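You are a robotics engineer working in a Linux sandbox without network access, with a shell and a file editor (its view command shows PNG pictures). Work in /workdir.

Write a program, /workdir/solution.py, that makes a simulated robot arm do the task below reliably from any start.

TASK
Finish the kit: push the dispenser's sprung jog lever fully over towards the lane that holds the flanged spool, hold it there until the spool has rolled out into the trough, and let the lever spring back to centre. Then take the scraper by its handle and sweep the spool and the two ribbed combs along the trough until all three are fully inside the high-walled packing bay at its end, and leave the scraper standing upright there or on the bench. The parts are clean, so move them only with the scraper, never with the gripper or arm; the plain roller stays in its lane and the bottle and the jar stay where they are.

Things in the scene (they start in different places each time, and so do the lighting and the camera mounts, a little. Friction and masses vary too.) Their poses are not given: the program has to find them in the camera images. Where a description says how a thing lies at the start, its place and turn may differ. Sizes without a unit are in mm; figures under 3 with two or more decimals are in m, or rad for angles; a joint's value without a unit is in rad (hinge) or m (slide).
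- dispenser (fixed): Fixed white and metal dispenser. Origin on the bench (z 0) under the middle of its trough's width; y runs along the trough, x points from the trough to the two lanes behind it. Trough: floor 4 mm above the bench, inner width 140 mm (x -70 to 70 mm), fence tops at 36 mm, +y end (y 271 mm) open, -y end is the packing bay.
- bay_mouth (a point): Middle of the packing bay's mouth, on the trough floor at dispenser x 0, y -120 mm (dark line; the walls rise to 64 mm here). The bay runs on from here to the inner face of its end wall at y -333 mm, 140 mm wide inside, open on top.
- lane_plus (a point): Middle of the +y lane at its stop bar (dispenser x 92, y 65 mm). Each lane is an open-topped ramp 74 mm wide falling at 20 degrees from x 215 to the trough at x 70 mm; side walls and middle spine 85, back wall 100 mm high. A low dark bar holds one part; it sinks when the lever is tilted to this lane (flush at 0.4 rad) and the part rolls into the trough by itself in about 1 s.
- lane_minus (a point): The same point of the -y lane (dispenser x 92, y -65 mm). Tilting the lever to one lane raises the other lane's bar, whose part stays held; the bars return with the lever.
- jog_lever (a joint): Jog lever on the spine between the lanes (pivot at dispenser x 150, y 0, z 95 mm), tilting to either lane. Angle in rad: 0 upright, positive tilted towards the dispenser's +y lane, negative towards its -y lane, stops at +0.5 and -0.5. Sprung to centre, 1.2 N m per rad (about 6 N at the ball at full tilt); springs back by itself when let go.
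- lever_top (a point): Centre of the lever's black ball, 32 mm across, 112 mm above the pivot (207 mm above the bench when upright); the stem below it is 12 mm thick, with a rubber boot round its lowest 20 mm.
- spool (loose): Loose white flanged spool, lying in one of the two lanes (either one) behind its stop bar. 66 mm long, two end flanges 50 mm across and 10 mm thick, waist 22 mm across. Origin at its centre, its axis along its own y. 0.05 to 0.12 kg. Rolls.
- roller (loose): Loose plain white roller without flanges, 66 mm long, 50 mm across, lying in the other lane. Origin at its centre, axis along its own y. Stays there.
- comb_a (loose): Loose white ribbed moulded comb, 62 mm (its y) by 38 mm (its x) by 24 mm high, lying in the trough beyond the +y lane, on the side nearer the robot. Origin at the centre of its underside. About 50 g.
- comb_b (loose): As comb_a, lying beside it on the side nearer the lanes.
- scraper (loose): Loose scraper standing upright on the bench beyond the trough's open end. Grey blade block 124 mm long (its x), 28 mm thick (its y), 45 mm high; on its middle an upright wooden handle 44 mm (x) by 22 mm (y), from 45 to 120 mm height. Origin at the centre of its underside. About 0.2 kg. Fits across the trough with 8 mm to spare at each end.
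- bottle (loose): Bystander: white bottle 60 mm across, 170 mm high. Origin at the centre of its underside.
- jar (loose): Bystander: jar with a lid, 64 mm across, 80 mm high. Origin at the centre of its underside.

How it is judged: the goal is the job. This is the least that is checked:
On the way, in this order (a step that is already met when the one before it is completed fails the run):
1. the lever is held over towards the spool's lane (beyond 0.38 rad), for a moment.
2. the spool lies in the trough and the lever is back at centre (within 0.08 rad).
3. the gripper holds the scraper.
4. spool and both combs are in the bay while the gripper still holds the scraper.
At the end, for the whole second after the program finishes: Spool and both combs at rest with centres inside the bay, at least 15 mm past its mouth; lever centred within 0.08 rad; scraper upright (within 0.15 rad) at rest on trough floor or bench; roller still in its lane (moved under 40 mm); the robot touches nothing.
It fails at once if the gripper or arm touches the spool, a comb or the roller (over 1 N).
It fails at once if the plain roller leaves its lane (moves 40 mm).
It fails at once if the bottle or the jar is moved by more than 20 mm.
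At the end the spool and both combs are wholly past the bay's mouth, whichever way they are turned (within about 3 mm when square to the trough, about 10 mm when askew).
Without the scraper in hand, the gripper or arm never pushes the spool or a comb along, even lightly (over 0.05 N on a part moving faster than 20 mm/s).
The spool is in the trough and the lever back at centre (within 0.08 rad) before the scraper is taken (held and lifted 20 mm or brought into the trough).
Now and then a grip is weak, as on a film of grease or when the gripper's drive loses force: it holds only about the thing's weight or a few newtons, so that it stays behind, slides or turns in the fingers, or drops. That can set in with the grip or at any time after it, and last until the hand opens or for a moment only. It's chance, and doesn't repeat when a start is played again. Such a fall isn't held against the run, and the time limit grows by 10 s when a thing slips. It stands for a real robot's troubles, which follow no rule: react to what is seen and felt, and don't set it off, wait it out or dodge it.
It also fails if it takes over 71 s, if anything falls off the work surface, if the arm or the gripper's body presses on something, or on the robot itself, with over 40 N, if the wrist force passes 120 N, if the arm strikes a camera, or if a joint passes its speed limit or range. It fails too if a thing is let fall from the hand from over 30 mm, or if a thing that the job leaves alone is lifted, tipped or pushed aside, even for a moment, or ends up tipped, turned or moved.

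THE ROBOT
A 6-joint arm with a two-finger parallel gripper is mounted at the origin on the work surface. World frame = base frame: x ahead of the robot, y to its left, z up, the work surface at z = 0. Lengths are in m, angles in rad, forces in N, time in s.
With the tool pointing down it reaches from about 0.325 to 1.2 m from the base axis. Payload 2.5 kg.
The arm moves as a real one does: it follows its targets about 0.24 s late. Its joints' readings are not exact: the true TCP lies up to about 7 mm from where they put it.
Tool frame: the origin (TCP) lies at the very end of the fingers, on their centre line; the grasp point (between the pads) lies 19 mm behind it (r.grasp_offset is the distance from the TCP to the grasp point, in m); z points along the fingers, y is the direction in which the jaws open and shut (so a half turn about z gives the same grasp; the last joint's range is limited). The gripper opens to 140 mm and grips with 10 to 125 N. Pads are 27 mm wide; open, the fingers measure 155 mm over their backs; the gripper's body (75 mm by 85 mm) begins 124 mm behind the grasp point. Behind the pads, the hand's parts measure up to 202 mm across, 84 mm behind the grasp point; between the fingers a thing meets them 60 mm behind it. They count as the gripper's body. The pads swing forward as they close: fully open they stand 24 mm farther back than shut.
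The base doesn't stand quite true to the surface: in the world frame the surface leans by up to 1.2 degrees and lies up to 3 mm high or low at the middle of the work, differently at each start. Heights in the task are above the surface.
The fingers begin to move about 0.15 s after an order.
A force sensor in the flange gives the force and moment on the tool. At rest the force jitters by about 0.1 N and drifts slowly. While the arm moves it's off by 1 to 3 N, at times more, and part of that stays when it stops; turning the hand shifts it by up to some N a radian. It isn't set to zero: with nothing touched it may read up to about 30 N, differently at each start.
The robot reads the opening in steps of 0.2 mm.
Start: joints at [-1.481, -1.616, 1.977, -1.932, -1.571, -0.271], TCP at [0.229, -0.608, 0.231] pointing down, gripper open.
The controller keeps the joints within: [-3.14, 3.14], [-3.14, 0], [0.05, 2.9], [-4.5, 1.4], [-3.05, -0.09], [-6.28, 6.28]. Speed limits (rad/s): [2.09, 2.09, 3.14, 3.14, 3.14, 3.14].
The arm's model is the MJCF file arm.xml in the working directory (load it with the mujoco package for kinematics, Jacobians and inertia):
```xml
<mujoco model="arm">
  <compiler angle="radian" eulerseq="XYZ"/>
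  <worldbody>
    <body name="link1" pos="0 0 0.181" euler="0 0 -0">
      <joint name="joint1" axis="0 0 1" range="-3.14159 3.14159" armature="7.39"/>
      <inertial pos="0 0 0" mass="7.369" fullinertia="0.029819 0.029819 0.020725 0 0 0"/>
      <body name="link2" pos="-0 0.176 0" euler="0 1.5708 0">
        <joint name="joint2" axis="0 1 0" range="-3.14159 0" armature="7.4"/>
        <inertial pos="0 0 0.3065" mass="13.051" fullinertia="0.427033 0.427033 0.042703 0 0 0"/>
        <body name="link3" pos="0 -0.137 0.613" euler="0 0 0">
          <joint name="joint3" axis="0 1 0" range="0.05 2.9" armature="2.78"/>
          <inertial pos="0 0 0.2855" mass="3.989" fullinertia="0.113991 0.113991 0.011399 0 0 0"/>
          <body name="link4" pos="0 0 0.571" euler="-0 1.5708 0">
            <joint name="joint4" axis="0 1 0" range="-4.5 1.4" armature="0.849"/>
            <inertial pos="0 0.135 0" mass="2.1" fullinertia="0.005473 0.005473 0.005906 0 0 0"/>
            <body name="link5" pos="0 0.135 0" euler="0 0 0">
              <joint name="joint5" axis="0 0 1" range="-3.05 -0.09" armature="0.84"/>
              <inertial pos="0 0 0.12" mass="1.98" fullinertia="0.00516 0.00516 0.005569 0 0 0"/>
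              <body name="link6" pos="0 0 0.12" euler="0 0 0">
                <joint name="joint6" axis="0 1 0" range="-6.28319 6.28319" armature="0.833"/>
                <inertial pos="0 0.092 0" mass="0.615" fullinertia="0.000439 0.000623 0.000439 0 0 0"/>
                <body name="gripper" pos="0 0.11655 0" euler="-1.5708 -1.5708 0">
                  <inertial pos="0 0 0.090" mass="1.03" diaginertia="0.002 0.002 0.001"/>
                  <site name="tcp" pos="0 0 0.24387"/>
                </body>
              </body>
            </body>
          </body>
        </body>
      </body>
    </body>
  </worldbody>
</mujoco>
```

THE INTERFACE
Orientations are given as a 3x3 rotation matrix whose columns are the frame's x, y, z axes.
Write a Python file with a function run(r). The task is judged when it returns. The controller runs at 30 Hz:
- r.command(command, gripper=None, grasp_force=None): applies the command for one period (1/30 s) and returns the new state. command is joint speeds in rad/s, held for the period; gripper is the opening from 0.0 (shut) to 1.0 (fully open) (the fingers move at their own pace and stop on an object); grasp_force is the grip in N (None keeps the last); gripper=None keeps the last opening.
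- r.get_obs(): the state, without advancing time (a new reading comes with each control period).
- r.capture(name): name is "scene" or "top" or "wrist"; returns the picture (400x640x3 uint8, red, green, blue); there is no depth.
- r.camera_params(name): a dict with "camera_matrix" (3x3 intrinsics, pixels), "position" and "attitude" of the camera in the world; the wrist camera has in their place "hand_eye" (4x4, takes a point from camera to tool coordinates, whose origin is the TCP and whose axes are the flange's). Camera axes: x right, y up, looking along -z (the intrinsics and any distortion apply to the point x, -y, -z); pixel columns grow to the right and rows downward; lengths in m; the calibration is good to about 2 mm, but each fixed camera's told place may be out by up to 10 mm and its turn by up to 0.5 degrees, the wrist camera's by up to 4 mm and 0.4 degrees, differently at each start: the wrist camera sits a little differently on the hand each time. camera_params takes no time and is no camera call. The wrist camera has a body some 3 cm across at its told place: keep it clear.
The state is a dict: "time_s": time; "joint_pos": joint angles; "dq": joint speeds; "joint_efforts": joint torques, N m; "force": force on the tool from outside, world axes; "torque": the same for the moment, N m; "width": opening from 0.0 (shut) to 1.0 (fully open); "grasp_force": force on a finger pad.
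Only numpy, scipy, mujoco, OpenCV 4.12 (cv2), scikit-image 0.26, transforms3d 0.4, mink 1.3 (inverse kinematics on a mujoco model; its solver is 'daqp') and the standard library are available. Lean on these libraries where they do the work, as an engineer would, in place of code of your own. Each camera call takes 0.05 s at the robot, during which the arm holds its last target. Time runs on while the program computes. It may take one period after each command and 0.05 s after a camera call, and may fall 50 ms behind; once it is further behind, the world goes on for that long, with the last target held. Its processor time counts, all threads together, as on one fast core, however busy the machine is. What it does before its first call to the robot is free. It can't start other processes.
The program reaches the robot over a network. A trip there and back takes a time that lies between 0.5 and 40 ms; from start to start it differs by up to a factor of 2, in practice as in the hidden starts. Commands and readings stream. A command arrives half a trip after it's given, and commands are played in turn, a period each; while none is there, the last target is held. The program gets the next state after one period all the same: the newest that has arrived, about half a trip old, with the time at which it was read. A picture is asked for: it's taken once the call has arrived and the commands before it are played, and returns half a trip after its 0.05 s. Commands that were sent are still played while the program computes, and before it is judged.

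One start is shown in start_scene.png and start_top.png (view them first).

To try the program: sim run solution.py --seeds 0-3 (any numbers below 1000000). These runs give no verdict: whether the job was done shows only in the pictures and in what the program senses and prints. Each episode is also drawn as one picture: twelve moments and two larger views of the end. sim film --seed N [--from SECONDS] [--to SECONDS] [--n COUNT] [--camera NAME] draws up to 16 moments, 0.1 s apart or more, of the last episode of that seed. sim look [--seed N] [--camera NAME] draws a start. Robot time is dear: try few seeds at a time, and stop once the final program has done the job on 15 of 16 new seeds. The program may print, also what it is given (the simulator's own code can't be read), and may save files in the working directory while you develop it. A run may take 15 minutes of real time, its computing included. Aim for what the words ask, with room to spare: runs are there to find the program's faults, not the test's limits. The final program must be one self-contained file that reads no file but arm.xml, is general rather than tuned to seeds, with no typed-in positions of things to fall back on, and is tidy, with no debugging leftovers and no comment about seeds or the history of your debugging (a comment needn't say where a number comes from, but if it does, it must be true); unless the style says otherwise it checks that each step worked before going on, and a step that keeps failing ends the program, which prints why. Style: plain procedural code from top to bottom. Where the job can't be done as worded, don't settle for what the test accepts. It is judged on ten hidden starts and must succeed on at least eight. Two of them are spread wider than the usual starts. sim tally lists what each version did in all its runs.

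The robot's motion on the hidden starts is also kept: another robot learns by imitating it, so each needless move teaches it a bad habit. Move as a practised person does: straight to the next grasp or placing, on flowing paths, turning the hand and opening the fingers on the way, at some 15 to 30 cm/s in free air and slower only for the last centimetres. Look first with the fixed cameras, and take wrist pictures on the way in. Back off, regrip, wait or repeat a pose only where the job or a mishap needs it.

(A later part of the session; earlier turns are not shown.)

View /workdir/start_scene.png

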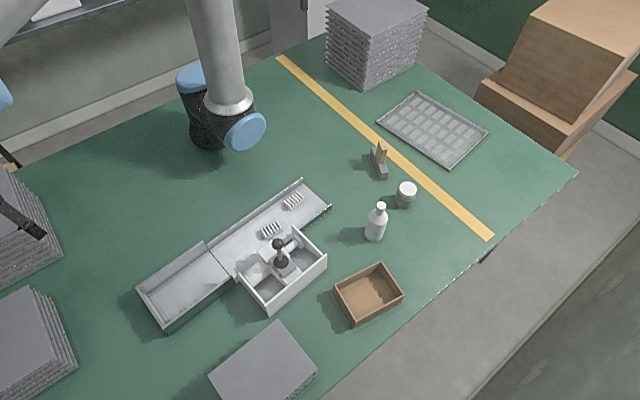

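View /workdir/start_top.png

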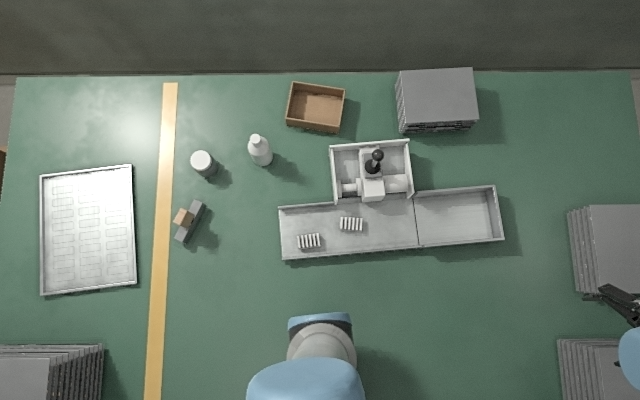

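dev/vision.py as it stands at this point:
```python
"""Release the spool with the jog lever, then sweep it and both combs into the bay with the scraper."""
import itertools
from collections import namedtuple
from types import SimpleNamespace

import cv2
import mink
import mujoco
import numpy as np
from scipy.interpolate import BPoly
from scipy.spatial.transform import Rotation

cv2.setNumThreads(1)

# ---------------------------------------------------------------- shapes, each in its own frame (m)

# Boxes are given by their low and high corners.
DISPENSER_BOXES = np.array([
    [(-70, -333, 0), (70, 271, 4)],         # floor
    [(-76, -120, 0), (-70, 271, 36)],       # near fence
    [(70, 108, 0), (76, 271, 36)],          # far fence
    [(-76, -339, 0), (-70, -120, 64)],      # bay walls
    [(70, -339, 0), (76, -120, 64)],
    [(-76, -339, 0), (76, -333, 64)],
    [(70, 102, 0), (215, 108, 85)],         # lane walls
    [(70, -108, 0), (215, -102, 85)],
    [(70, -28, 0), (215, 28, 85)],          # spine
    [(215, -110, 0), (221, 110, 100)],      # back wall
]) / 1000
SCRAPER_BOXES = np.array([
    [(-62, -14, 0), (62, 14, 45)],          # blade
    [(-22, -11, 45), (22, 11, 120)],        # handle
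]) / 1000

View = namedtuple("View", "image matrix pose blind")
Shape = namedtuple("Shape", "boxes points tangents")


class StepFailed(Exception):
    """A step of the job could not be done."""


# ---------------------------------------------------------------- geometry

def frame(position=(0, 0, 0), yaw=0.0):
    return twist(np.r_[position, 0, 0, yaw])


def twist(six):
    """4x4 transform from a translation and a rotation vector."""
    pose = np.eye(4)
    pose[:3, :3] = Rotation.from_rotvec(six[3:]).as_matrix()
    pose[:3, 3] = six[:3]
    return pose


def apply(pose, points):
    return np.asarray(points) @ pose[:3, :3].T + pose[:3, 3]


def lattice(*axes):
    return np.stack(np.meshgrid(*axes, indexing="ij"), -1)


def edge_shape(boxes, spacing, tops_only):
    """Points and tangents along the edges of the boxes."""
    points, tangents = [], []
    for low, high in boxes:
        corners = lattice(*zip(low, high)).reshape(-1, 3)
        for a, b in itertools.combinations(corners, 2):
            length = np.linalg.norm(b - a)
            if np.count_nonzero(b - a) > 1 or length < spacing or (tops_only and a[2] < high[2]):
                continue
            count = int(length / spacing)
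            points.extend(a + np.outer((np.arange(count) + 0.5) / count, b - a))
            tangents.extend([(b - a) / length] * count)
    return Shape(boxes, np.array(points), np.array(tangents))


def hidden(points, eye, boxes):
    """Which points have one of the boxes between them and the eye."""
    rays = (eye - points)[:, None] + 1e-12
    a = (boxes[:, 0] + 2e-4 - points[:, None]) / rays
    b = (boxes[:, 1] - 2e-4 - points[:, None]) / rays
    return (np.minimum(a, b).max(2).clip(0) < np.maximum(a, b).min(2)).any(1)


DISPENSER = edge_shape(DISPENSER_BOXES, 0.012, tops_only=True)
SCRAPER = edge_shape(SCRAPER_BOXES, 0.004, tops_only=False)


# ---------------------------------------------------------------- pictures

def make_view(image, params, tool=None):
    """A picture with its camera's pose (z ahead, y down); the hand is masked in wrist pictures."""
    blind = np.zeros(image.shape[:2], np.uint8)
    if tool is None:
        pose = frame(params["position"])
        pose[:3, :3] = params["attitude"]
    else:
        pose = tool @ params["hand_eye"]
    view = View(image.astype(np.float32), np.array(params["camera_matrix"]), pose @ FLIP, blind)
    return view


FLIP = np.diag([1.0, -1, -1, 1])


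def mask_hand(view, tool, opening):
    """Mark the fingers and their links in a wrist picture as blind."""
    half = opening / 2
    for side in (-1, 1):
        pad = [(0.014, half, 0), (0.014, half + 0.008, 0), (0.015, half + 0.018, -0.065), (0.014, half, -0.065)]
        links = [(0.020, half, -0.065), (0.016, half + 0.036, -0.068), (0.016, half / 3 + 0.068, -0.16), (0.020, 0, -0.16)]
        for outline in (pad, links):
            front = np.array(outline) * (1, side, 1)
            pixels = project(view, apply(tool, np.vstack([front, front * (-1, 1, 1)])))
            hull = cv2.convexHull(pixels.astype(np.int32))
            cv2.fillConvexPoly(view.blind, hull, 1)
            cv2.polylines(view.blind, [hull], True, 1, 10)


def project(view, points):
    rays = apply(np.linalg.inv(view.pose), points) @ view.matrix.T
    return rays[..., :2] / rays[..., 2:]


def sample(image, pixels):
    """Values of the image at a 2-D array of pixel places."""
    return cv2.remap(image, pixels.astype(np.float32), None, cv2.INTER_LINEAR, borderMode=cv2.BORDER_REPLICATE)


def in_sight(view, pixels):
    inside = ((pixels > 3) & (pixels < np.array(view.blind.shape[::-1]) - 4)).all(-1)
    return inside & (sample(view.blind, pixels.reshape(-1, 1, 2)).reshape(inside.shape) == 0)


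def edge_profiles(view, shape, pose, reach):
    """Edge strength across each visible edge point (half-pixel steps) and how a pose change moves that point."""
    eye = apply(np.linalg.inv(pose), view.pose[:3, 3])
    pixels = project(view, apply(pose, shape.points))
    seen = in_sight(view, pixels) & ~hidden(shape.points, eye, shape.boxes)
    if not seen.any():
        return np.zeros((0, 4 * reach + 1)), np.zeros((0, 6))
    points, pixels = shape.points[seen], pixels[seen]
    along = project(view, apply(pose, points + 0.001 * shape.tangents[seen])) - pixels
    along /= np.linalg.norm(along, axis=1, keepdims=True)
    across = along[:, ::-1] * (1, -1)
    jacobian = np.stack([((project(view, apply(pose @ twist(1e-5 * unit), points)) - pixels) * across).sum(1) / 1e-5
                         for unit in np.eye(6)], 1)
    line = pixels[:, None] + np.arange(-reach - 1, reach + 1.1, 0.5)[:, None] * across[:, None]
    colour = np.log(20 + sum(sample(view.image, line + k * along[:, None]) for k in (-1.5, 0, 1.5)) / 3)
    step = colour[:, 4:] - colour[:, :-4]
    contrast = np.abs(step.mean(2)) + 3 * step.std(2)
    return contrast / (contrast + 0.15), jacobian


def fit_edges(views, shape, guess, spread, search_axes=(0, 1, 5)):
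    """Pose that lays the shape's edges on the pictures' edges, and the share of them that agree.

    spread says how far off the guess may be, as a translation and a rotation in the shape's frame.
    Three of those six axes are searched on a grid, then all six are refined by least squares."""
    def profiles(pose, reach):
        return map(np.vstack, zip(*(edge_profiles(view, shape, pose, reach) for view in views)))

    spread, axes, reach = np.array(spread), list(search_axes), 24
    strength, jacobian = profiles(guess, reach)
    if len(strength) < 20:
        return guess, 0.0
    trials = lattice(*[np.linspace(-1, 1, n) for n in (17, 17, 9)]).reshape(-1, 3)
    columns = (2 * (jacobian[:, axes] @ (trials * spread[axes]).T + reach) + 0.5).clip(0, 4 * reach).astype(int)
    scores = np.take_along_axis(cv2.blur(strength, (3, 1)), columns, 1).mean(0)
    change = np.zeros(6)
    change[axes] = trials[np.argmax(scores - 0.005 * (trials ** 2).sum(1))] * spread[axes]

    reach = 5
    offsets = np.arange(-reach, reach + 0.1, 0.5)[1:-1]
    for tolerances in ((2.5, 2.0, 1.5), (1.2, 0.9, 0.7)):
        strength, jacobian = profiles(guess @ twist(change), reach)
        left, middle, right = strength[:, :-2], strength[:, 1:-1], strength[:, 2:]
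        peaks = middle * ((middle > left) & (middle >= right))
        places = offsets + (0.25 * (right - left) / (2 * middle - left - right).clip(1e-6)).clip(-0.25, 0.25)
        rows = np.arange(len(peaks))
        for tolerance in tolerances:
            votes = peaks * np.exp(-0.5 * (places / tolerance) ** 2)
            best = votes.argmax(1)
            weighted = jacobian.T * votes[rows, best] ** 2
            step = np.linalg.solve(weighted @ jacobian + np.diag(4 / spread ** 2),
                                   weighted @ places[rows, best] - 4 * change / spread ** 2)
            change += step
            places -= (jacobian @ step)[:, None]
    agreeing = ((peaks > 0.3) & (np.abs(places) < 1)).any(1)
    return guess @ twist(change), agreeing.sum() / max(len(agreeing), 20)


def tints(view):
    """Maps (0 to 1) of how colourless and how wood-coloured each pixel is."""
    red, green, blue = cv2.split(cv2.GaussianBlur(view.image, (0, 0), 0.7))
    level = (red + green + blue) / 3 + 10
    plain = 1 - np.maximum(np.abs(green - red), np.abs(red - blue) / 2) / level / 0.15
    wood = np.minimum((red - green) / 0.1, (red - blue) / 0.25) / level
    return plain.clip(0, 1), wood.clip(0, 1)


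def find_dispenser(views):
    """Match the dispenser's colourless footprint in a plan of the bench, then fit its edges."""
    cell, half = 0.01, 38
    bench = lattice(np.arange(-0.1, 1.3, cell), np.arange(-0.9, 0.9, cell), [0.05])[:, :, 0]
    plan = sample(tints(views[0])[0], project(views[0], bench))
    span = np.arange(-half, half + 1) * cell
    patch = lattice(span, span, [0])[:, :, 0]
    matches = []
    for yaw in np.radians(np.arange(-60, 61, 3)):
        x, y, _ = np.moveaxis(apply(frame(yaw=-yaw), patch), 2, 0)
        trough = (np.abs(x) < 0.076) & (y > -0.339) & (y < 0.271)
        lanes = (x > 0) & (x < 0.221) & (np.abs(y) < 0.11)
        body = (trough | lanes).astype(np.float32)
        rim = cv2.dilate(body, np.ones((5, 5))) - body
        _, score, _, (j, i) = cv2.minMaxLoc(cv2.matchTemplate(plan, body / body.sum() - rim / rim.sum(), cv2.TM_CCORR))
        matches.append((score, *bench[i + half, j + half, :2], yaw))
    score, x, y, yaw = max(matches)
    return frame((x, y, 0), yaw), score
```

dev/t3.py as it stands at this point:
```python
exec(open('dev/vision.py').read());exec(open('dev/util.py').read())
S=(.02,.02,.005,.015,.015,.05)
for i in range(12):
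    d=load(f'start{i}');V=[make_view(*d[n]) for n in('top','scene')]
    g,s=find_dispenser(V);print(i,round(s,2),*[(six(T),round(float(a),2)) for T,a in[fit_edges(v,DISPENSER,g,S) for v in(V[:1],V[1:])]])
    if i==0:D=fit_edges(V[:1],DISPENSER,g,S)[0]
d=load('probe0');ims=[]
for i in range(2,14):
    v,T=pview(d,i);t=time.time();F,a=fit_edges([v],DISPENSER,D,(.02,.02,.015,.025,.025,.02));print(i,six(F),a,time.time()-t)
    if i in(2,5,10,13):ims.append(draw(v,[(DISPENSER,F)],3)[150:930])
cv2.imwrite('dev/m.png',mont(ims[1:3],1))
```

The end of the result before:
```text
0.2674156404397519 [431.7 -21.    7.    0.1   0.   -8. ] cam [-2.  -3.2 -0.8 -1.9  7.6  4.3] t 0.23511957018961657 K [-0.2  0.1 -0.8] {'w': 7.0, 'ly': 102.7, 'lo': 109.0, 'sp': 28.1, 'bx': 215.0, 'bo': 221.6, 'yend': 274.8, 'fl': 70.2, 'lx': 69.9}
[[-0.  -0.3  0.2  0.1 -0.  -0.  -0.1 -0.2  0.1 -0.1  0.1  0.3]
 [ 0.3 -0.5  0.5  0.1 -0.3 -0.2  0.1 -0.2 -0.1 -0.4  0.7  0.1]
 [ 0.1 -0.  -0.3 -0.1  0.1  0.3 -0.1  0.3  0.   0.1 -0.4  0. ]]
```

```bash
cd /workdir; export OMP_NUM_THREADS=1 OPENBLAS_NUM_THREADS=1; cat > dev/vision.py <<'E'
"""Release the spool with the jog lever, then sweep it and both combs into the bay with the scraper.

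Things are found by laying models of their edges on the pictures. Poses and paths are given in the
dispenser's frame, whose place in the world is refined with the wrist pictures. Units: m, rad, N, s.
"""
import itertools
from collections import namedtuple
from types import SimpleNamespace

import cv2
import mink
import mujoco
import numpy as np
from numpy.linalg import inv, norm
from scipy.interpolate import BSpline
from scipy.spatial.transform import Rotation

# ---------------------------------------------------------------- the things

# Boxes are given by their low and high corners.
DISPENSER_BOXES = np.array([
    [(-70, -333, 0), (70, 274, 4)],         # floor
    [(-76, -120, 0), (-70, 271, 36)],       # near fence
    [(70, 108, 0), (76, 271, 36)],          # far fence
    [(-76, -339, 0), (-70, -120, 64)],      # bay walls
    [(70, -339, 0), (76, -120, 64)],
    [(-76, -339, 0), (76, -333, 64)],
    [(70, 102, 0), (215, 108, 85)],         # lane walls
    [(70, -108, 0), (215, -102, 85)],
    [(70, -28, 0), (215, 28, 85)],          # spine
    [(215, -110, 0), (221, 110, 100)],      # back wall
]) / 1000
SCRAPER_BOXES = np.array([
    [(-62, -14, 0), (62, 14, 45)],          # blade
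    [(-22, -11, 45), (22, 11, 120)],        # handle
]) / 1000
FLOOR = 0.004
LANE_Y = 0.065
SPOOL_RADIUS = 0.025

View = namedtuple("View", "image matrix pose blind")
Shape = namedtuple("Shape", "boxes points tangents")
FLIP = np.diag([1.0, -1, -1, 1])


class StepFailed(Exception):
    """A step of the job could not be done."""


# ---------------------------------------------------------------- geometry

def twist(six):
    """4x4 transform from a translation and a rotation vector."""
    pose = np.eye(4)
    pose[:3, :3] = Rotation.from_rotvec(six[3:]).as_matrix()
    pose[:3, 3] = six[:3]
    return pose


def untwist(pose):
    return np.r_[pose[:3, 3], Rotation.from_matrix(pose[:3, :3]).as_rotvec()]


def frame(position=(0, 0, 0), yaw=0.0):
    return twist(np.r_[position, 0, 0, yaw])


def apply(pose, points):
    points = np.asarray(points, float)
    return cv2.transform(points.reshape(1, -1, 3), pose[:3]).reshape(points.shape)


def lattice(*axes):
    return np.stack(np.meshgrid(*axes, indexing="ij"), -1)


def placed(points, places):
    """A copy of the points for each row (x, y, z, yaw) of places."""
    turned = (points[:, 0] + 1j * points[:, 1]) * np.exp(1j * places[:, 3:])
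    return np.stack(np.broadcast_arrays(turned.real, turned.imag, points[:, 2]), -1) + places[:, None, :3]


def edge_shape(boxes, spacing, tops_only):
    """Points and tangents along the edges of the boxes."""
    points, tangents = [], []
    for low, high in boxes:
        corners = lattice(*zip(low, high)).reshape(-1, 3)
        for a, b in itertools.combinations(corners, 2):
            count = int(norm(b - a) / spacing)
            if np.count_nonzero(b - a) == 1 and count and (a[2] == high[2] or not tops_only):
                points.extend(a + np.outer((np.arange(count) + 0.5) / count, b - a))
                tangents.extend([(b - a) / norm(b - a)] * count)
    return Shape(boxes, np.array(points), np.array(tangents))


def hidden(points, eye, boxes):
    """Which points have one of the boxes between them and the eye."""
    rays = (eye - points)[:, None] + 1e-12
    a = (boxes[:, 0] + 2e-4 - points[:, None]) / rays
    b = (boxes[:, 1] - 2e-4 - points[:, None]) / rays
    return (np.minimum(a, b).max(2).clip(0) < np.maximum(a, b).min(2)).any(1)


DISPENSER = edge_shape(DISPENSER_BOXES, 0.012, tops_only=True)
SCRAPER = edge_shape(SCRAPER_BOXES, 0.004, tops_only=False)


# ---------------------------------------------------------------- pictures

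def make_view(image, params, pose):
    """A picture with its camera's pose, turned to z ahead and y down, and an empty mask of blind pixels."""
    return View(image.astype(np.float32), np.array(params["camera_matrix"]), pose @ FLIP,
                np.zeros(image.shape[:2], np.uint8))


def project(view, points):
    rays = apply(view.matrix @ inv(view.pose)[:3], points)
    return rays[..., :2] / rays[..., 2:]


def sample(image, pixels):
    """Values of the image at a 2-D array of pixel places; zero outside it."""
    return cv2.remap(image, pixels.astype(np.float32), None, cv2.INTER_LINEAR)


def mask_hand(view, tool, opening):
    """Mark the fingers and their links in a wrist picture as blind."""
    half = opening / 2
    pad = [(0.011, half, 0), (0.011, half + 0.008, 0), (0.013, half + 0.016, -0.065), (0.011, half, -0.065)]
    links = [(0.014, half, -0.07), (0.010, half + 0.034, -0.07),
             (0.012, half / 3 + 0.06, -0.16), (0.018, 0.008, -0.16)]
    for side, outline in itertools.product((-1, 1), (pad, links)):
        front = np.array(outline) * (1, side, 1)
        pixels = project(view, apply(tool, np.vstack([front, front * (-1, 1, 1)])))
        hull = cv2.convexHull(pixels.astype(np.int32))
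        cv2.fillConvexPoly(view.blind, hull, 1)
        cv2.polylines(view.blind, [hull], True, 1, 10)


def tints(view):
    """Maps (0 to 1) of how colourless and how wood-coloured each pixel is."""
    red, green, blue = cv2.split(cv2.GaussianBlur(view.image, (0, 0), 0.7))
    level = (red + green + blue) / 3 + 10
    plain = 1 - np.maximum(np.abs(green - red), np.abs(red - blue) / 2) / level / 0.2
    wood = np.minimum((red - green) / 0.1, (red - blue) / 0.25) / level
    return plain.clip(0, 1), wood.clip(0, 1)


def edge_profiles(view, shape, pose, reach):
    """Edge strength across each visible edge point, in half-pixel steps, and how a pose change moves that point."""
    pixels = project(view, apply(pose, shape.points))
    seen = (((pixels > 6) & (pixels < np.array(view.blind.shape[::-1]) - 7)).all(1)
            & (sample(view.blind, pixels[None])[0] == 0)
            & ~hidden(shape.points, apply(inv(pose), view.pose[:3, 3]), shape.boxes))
    if not seen.any():
        return np.zeros((0, 4 * reach + 1)), np.zeros((0, 6))
    points, pixels = shape.points[seen], pixels[seen]
    along = project(view, apply(pose, points + 0.001 * shape.tangents[seen])) - pixels
    along /= norm(along, axis=1, keepdims=True)
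    across = along[:, ::-1] * (1, -1)
    moves = [project(view, apply(pose @ twist(1e-5 * unit), points)) - pixels for unit in np.eye(6)]
    jacobian = (moves * across).sum(2).T / 1e-5
    line = pixels[:, None] + np.arange(-reach - 1, reach + 1.1, 0.5)[:, None] * across[:, None]
    colour = sum(sample(view.image, line + k * along[:, None]) for k in (-1.5, 0, 1.5)) / 3
    step = (colour[:, 4:] - colour[:, :-4]) / (20 + cv2.blur(colour, (15, 1))[:, 2:-2])
    contrast = np.abs(step.mean(2)) + 3 * step.std(2)
    return contrast / (contrast + 0.15), jacobian


def fit_edges(views, shape, guess, spread, search_axes=(0, 1, 5)):
    """Pose that lays the shape's edges on the pictures' edges, the share that agree, and the pose's covariance.

    spread says how far off the guess may be, as a translation and a rotation in the shape's frame.
    Three of those six axes are searched on a grid, then all six are refined by least squares."""
    def profiles(pose, reach):
        return map(np.vstack, zip(*(edge_profiles(view, shape, pose, reach) for view in views)))

    spread, axes, reach = np.array(spread), list(search_axes), 24
    strength, jacobian = profiles(guess, reach)
    if len(strength) < 20:
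        return guess, 0.0, np.diag(spread ** 2)
    trials = lattice(*[np.linspace(-1, 1, n) for n in (15, 15, 9)]).reshape(-1, 3)
    shifts = np.einsum("pa,ta->pt", jacobian[:, axes] * spread[axes], trials)
    columns = (2 * (shifts + reach) + 0.5).clip(0, 4 * reach).astype(int)
    scores = np.take_along_axis(cv2.blur(strength, (3, 1)), columns, 1).mean(0)
    change = np.zeros(6)
    change[axes] = trials[np.argmax(scores - 0.01 * (trials ** 2).sum(1))] * spread[axes]

    reach, prior = 5, 4 / spread ** 2
    offsets = np.arange(-reach, reach + 0.1, 0.5)[1:-1]
    for tolerances in ((2.5, 2.0, 1.5), (1.2, 0.9, 0.7)):
        strength, jacobian = profiles(guess @ twist(change), reach)
        left, middle, right = strength[:, :-2], strength[:, 1:-1], strength[:, 2:]
        peaks = middle * ((middle > left) & (middle >= right))
        places = offsets + (0.25 * (right - left) / (2 * middle - left - right).clip(1e-6)).clip(-0.25, 0.25)
        for tolerance in tolerances:
            votes = peaks * np.exp(-0.5 * (places / tolerance) ** 2)
            best = np.arange(len(votes)), votes.argmax(1)
            weighted = jacobian.T * votes[best] ** 2
            covariance = inv(weighted @ jacobian + np.diag(prior))
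            step = covariance @ (weighted @ places[best] - prior * change)
            change += step
            places -= (jacobian @ step)[:, None]
    agreeing = ((peaks > 0.3) & (np.abs(places) < 1)).any(1)
    return guess @ twist(change), agreeing.sum() / max(len(agreeing), 20), covariance


def outline_scores(view, points, tangents, places):
    """For each place (x, y, z, yaw) and outline point, how clearly (0 to 1) an edge runs along the outline."""
    grey = np.log(20 + cv2.GaussianBlur(cv2.cvtColor(view.image, cv2.COLOR_RGB2GRAY), (0, 0), 0.7))
    slopes = cv2.merge([cv2.Sobel(grey, -1, *order, scale=0.25) * (1 - view.blind) for order in ((1, 0), (0, 1))])
    pixels = project(view, placed(points, places))
    du, dv = (project(view, placed(points + 0.001 * tangents, places)) - pixels).T
    su, sv = sample(slopes, pixels).T
    contrast = ((np.abs(su * dv - sv * du) - np.abs(su * du + sv * dv)) / np.hypot(du, dv)).clip(0).T
    return contrast / (contrast + 0.08)


def best_spool(view, places):
    """The place that looks most like the spool, by its waist and the rims of its flanges, and its score."""
    sight = view.pose[:3, 3] - places[:, :3].mean(0)
    facing = np.arctan2(sight[0], sight[2])
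    outline = [(0.011, facing + turn, y) for turn in (-np.pi / 2, np.pi / 2) for y in np.linspace(-0.016, 0.016, 6)]
    outline += [(SPOOL_RADIUS, facing + turn, y) for y in (-0.023, 0.023, -0.033, 0.033)
                for turn in (-1.1, -0.8, -0.5, 0.5, 0.8, 1.1)]
    radius, angle, y = np.transpose(outline)
    points = np.c_[radius * np.sin(angle), y, radius * np.cos(angle)]
    tangents = np.c_[np.cos(angle), 0 * y, -np.sin(angle)]
    tangents[radius < SPOOL_RADIUS] = 0, 1, 0
    strokes = outline_scores(view, points, tangents, places).reshape(len(places), 6, 6).mean(2)
    scores = np.average(np.sqrt(strokes), 1, (2, 2, 2, 2, 1, 1)) ** 2
    return places[scores.argmax()], scores.max()


def spool_in_lane(view, side):
    """Score for the spool lying behind the stop bar of the +y (side 1) or -y (side -1) lane."""
    places = lattice(np.linspace(0.110, 0.124, 11), side * LANE_Y + np.linspace(-0.006, 0.006, 9),
                     [0.048], [-0.06, 0, 0.06])
    return best_spool(view, places.reshape(-1, 4))


# ---------------------------------------------------------------- the fixed cameras

def fixed_views(r):
    views = []
    for name in ("top", "scene"):
        params = r.camera_params(name)
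        pose = frame(params["position"])
        pose[:3, :3] = params["attitude"]
        views.append(make_view(r.capture(name), params, pose))
    return views


def find_dispenser(views):
    """The dispenser's pose in the world, and the views with their cameras placed in its frame."""
    cell, half = 0.0125, 31
    bench = lattice(np.arange(-0.1, 1.3, cell), np.arange(-0.9, 0.9, cell), [0.05])[:, :, 0]
    plan = sample(tints(views[0])[0], project(views[0], bench))
    span = np.arange(-half, half + 1) * cell
    patch = lattice(span, span, [0])[:, :, 0]
    matches = []
    for yaw in np.radians(np.arange(-60, 61, 3)):
        x, y, _ = np.moveaxis(apply(frame(yaw=-yaw), patch), 2, 0)
        trough = (np.abs(x) < 0.076) & (y > -0.339) & (y < 0.271)
        lanes = (x > 0) & (x < 0.221) & (np.abs(y) < 0.11)
        body = (trough | lanes).astype(np.float32)
        rim = cv2.dilate(body, np.ones((5, 5))) - body
        match = cv2.matchTemplate(plan, body / body.sum() - rim / rim.sum(), cv2.TM_CCORR)
        _, score, _, (j, i) = cv2.minMaxLoc(match)
        matches.append((score, *bench[i + half, j + half, :2], yaw))
    _, x, y, yaw = max(matches)
    guess, poses = frame((x, y, 0), yaw), []
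    for view in views:
        guess, _, _ = fit_edges([view], DISPENSER, guess, (0.025, 0.025, 0.003, 0.005, 0.005, 0.05))
        guess, agreement, _ = fit_edges([view], DISPENSER, guess, (0.008, 0.008, 0.006, 0.02, 0.02, 0.015))
        if agreement < 0.5:
            raise StepFailed("the dispenser was not found in the fixed cameras' pictures")
        poses.append(guess)
    return poses[0], [view._replace(pose=inv(pose) @ view.pose) for view, pose in zip(views, poses)]


def find_scraper(views, area):
    """Pose of the upright scraper among the given bench points: a wooden handle over a grey blade."""
    maps = [tints(view) for view in views]
    woody = sum(sample(wood, project(view, area + (0, 0, z)))
                for view, (_, wood) in zip(views, maps) for z in (0.085, 0.115))
    spots = area.reshape(-1, 3)[np.argsort(-woody, axis=None)[:250]]
    yaws = np.radians(np.arange(0, 180, 10))
    places = np.c_[np.repeat(spots, len(yaws), 0), np.tile(yaws, len(spots))]
    handle = placed(lattice([-0.014, 0, 0.014], [0], [0.085, 0.115]).reshape(-1, 3), places)
    blade = placed(lattice([-0.054, -0.042, 0.042, 0.054], [0], [0.043]).reshape(-1, 3), places)
    scores = sum(sample(wood, project(view, handle)).mean(1) + sample(plain, project(view, blade)).mean(1)
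                 for view, (plain, wood) in zip(views, maps))
    fits = []
    for _ in range(4):
        place = places[scores.argmax()]
        pose, agreement, _ = fit_edges(views, SCRAPER, frame(place[:3], place[3]),
                                       (0.012, 0.012, 0.005, 0.01, 0.01, 0.25))
        fits.append((agreement + scores.max() / 4, agreement, pose))
        scores[(norm(places[:, :2] - place[:2], axis=1) < 0.03) & (np.abs(np.sin(places[:, 3] - place[3])) < 0.4)] = 0
    _, agreement, pose = max(fits, key=lambda fit: fit[0])
    print(np.round([f[:2] for f in fits],2).tolist())#DBG
    if agreement < 0.45:
        raise StepFailed("no upright scraper was found in the fixed cameras' pictures")
    return pose


def find_bystanders(views, scraper):
    """Rows (x, y, height) for the bottle and the jar: colourless discs that both cameras see above the bench."""
    cell = 0.005
    bench = lattice(np.arange(-0.35, 0.55, cell), np.arange(-0.1, 0.8, cell), [0.075])[:, :, 0]
    plains = [tints(view)[0] for view in views]

    def solid(points):
        return np.min([sample(plain, project(view, points)) for view, plain in zip(views, plains)], 0)

    span = np.arange(-12, 13) * cell
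    radius = norm(lattice(span, span), axis=2)
    disc, ring = radius < 0.028, (radius > 0.042) & (radius < 0.06)
    scores = cv2.filter2D(solid(bench), -1, disc / disc.sum() - ring / ring.sum())
    scores[norm(bench[..., :2] - scraper[:2, 3], axis=2) < 0.04] = 0
    for low, high in DISPENSER_BOXES[:, :, :2]:
        scores[((bench[..., :2] > low - 0.03) & (bench[..., :2] < high + 0.03)).all(2)] = 0
    found = []
    for _ in range(2):
        spot = bench.reshape(-1, 3)[scores.argmax()]
        tall = solid([[(*spot[:2], 0.15)]]).item()
        print(scores.max(),tall,end=' ')#DBG
        found.append((tall, *spot[:2]))
        scores[norm(bench - spot, axis=2) < 0.06] = 0
    print(scores.max())#DBG
    jar, bottle = sorted(found)
    return np.array([(*jar[1:], 0.08), (*bottle[1:], 0.17)])
E
cat >> dev/util.py <<'E'
def fv(img,c):
    T=frame(c['position']);T[:3,:3]=c['attitude'];return make_view(img,c,T)
def cyl(h):
    a=np.linspace(0,6.28,30);P=np.vstack([np.c_[r*np.cos(a),r*np.sin(a),a*0+z] for r,z in((.032,0),(.032 if h<.1 else .014,h))]);return Shape(np.zeros((0,2,3)),P,P)
E
cat > dev/t5.py <<'E'
exec(open('dev/vision.py').read());exec(open('dev/util.py').read())
ims=[]
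for i in range(12):
    d=load(f'start{i}');V=[fv(*d[n]) for n in('top','scene')]
    t=time.time();D,V=find_dispenser(V);t1=time.time()
    S=find_scraper(V,lattice(np.arange(-.4,.45,.005),np.arange(.25,.85,.005),[0.])[:,:,0]);t2=time.time();B=find_bystanders(V,S)
    print(i,six(D),six(S),B.ravel()*1000,'dist',norm(B[:,:2]-S[:2,3],axis=1)*1000,round(t1-t,2),round(t2-t1,2),round(time.time()-t2,2))
    print('   ',[[(round(float(s),2),round(p[0]*1000)) for p,s in(spool_in_lane(v,k) for k in(1,-1))] for v in V])
    for v in V: ims.append(draw(v,[(SCRAPER,S)]+[(cyl(b[2]),frame((b[0],b[1],0))) for b in B],2,([.08,.23,.05],620))[90:-90])
cv2.imwrite('dev/m.png',mont(ims[0::2],3))
E
python dev/t5.py
```

View /workdir/dev/m.png

```text
[[1.83, 0.92], [1.36, 0.6], [1.35, 0.6], [1.21, 0.48]]
0.88437796 0.7634389400482178 0.7853207 0.8957499265670776 0.5079029
0 [432.8 -17.9   4.2  -0.3   0.1  -8.7] [-108.   458.     3.6    0.1    0.1   47.7] [150. 355.  80. 255. 260. 170.] dist [277.8 413.5] 0.55 0.44 0.05
    [[(0.29, 124), (0.6, 110)], [(0.35, 123), (0.47, 113)]]
[[1.79, 0.88], [1.26, 0.64], [1.23, 0.65], [1.11, 0.58]]
0.8248336 0.00730496272444725 0.8110081 0.8509581089019775 0.51246935
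1 [557.7  38.4  -2.2  -0.5  -0.1   7.7] [ 36.8 407.8   1.1   0.1  -0.1 154.2] [130. 320.  80. 150. 170. 170.] dist [128.1 263.4] 0.18 0.35 0.03
    [[(0.31, 121), (0.54, 110)], [(0.41, 121), (0.49, 110)]]
[[1.73, 0.78], [1.28, 0.62], [1.07, 0.42], [1.16, 0.51]]
0.88659716 0.9382070899009705 0.880079 0.0 0.53671914
2 [ 522.4 -163.4    2.9   -0.4   -0.1   -7.3] [-220.8  565.4   -0.2   -0.1    0.   175.1] [ 25. 495.  80. 120. 400. 170.] dist [255.6 378.8] 0.11 0.18 0.03
    [[(0.29, 123), (0.39, 110)], [(0.39, 123), (0.66, 110)]]
[[1.64, 0.78], [1.07, 0.42], [1.1, 0.46], [1.11, 0.46]]
0.80569214 0.0 0.7149254 0.926233172416687 0.69777167
3 [ 494.2 -192.7    2.    -0.1   -0.     1.4] [-23.  606.2   2.8   0.1  -0.  128.1] [ 135.  475.   80. -320.  795.  170.] dist [205.4 351.9] 0.12 0.13 0.03
    [[(0.36, 123), (0.49, 110)], [(0.39, 124), (0.58, 110)]]
[[1.85, 0.89], [1.33, 0.7], [1.34, 0.72], [1.05, 0.47]]
0.8890043 0.018434923142194748 0.83998907 0.906262993812561 0.51072806
4 [543.9  -1.8  -2.   -0.4   0.2  -7.7] [-105.8  349.9    0.6    0.1    0.   172.2] [ 50. 345.  80. 130. 195. 170.] dist [155.9 282.2] 0.1 0.17 0.03
    [[(0.23, 123), (0.49, 110)], [(0.32, 123), (0.4, 110)]]
[[1.68, 0.92], [0.79, 0.26], [0.77, 0.26], [0.74, 0.23]]
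0.88051444 0.20075777173042297 0.77172565 0.8591673374176025 0.5014699
5 [ 535.2 -120.5   -0.7   -0.5    0.2   -3.5] [  3.5 388.6   4.6   0.1  -0.1 123.9] [ 45. 485.  80. 155. 325. 170.] dist [104.9 164.3] 0.11 0.15 0.03
    [[(0.47, 110), (0.31, 118)], [(0.6, 110), (0.39, 123)]]
[[1.7, 0.84], [1.58, 0.84], [0.88, 0.35], [0.86, 0.34]]
0.88633925 0.0 0.8602122 0.9227277040481567 0.5208677
6 [457.4 -31.1   5.1  -0.7  -0.2  -1.8] [-143.   400.7   -0.5    0.1   -0.1  137.7] [190. 335.  80. 280. 175. 170.] dist [339.4 479.5] 0.11 0.18 0.04
    [[(0.51, 113), (0.3, 124)], [(0.42, 111), (0.33, 110)]]
[[1.64, 0.78], [1.03, 0.41], [0.96, 0.34], [1.06, 0.45]]
0.8329269 0.08351263403892517 0.7303012 0.9475576877593994 0.49945223
7 [535.4 -49.    0.6  -0.2  -0.1  -4.8] [-153.3  412.6    1.9    0.    -0.     4.9] [ 65. 370.  80. 180. 240. 170.] dist [222.4 375.3] 0.11 0.13 0.03
    [[(0.33, 124), (0.57, 110)], [(0.34, 123), (0.65, 110)]]
[[1.75, 0.88], [1.35, 0.73], [1.21, 0.63], [0.97, 0.44]]
0.82774085 0.49054402112960815 0.7984257 0.8543936610221863 0.65805846
8 [ 500.3 -100.8    3.1   -0.8   -0.3    4.7] [ -6.9 454.2  -0.6   0.2   0.2  43.1] [165. 415.  80. 205. 270. 170.] dist [176.3 280.7] 0.11 0.12 0.08
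    [[(0.38, 110), (0.29, 124)], [(0.49, 110), (0.42, 124)]]
[[1.76, 0.86], [1.5, 0.8], [1.37, 0.69], [1.52, 0.85]]
0.8695109 0.7221707105636597 0.7555566 0.8745598196983337 0.5286144
9 [481.9 -39.8   1.4  -0.7   0.    4.6] [ 69.7 441.    2.8   0.1   0.2  52.4] [140. 345.  80. 275. 210. 170.] dist [119. 309.] 0.15 0.19 0.04
    [[(0.69, 110), (0.28, 117)], [(0.45, 110), (0.4, 123)]]
[[1.76, 0.86], [1.11, 0.42], [1.04, 0.38], [1.0, 0.35]]
0.82970077 0.32797572016716003 0.76272 0.9153367280960083 0.5048251
10 [ 449.2 -167.1   -1.1   -0.4    0.3   -6.3] [ 70.4 505.8   1.4   0.1  -0.1  88.9] [145. 490.  80. 195. 355. 170.] dist [ 76.3 195.6] 0.14 0.16 0.03
    [[(0.34, 121), (0.51, 110)], [(0.34, 124), (0.56, 110)]]
[[1.77, 0.83], [1.4, 0.77], [1.35, 0.73], [0.93, 0.42]]
0.85501796 0.0 0.76506007 0.8732298612594604 0.49990273
11 [480.1 -34.9   0.2  -0.7  -0.1  -8. ] [-129.3  324.7   -0.2    0.    -0.1   30.9] [115. 345.  80. 185. 205. 170.] dist [245.2 336.3] 0.1 0.12 0.03
    [[(0.45, 110), (0.25, 124)], [(0.57, 110), (0.35, 120)]]
```

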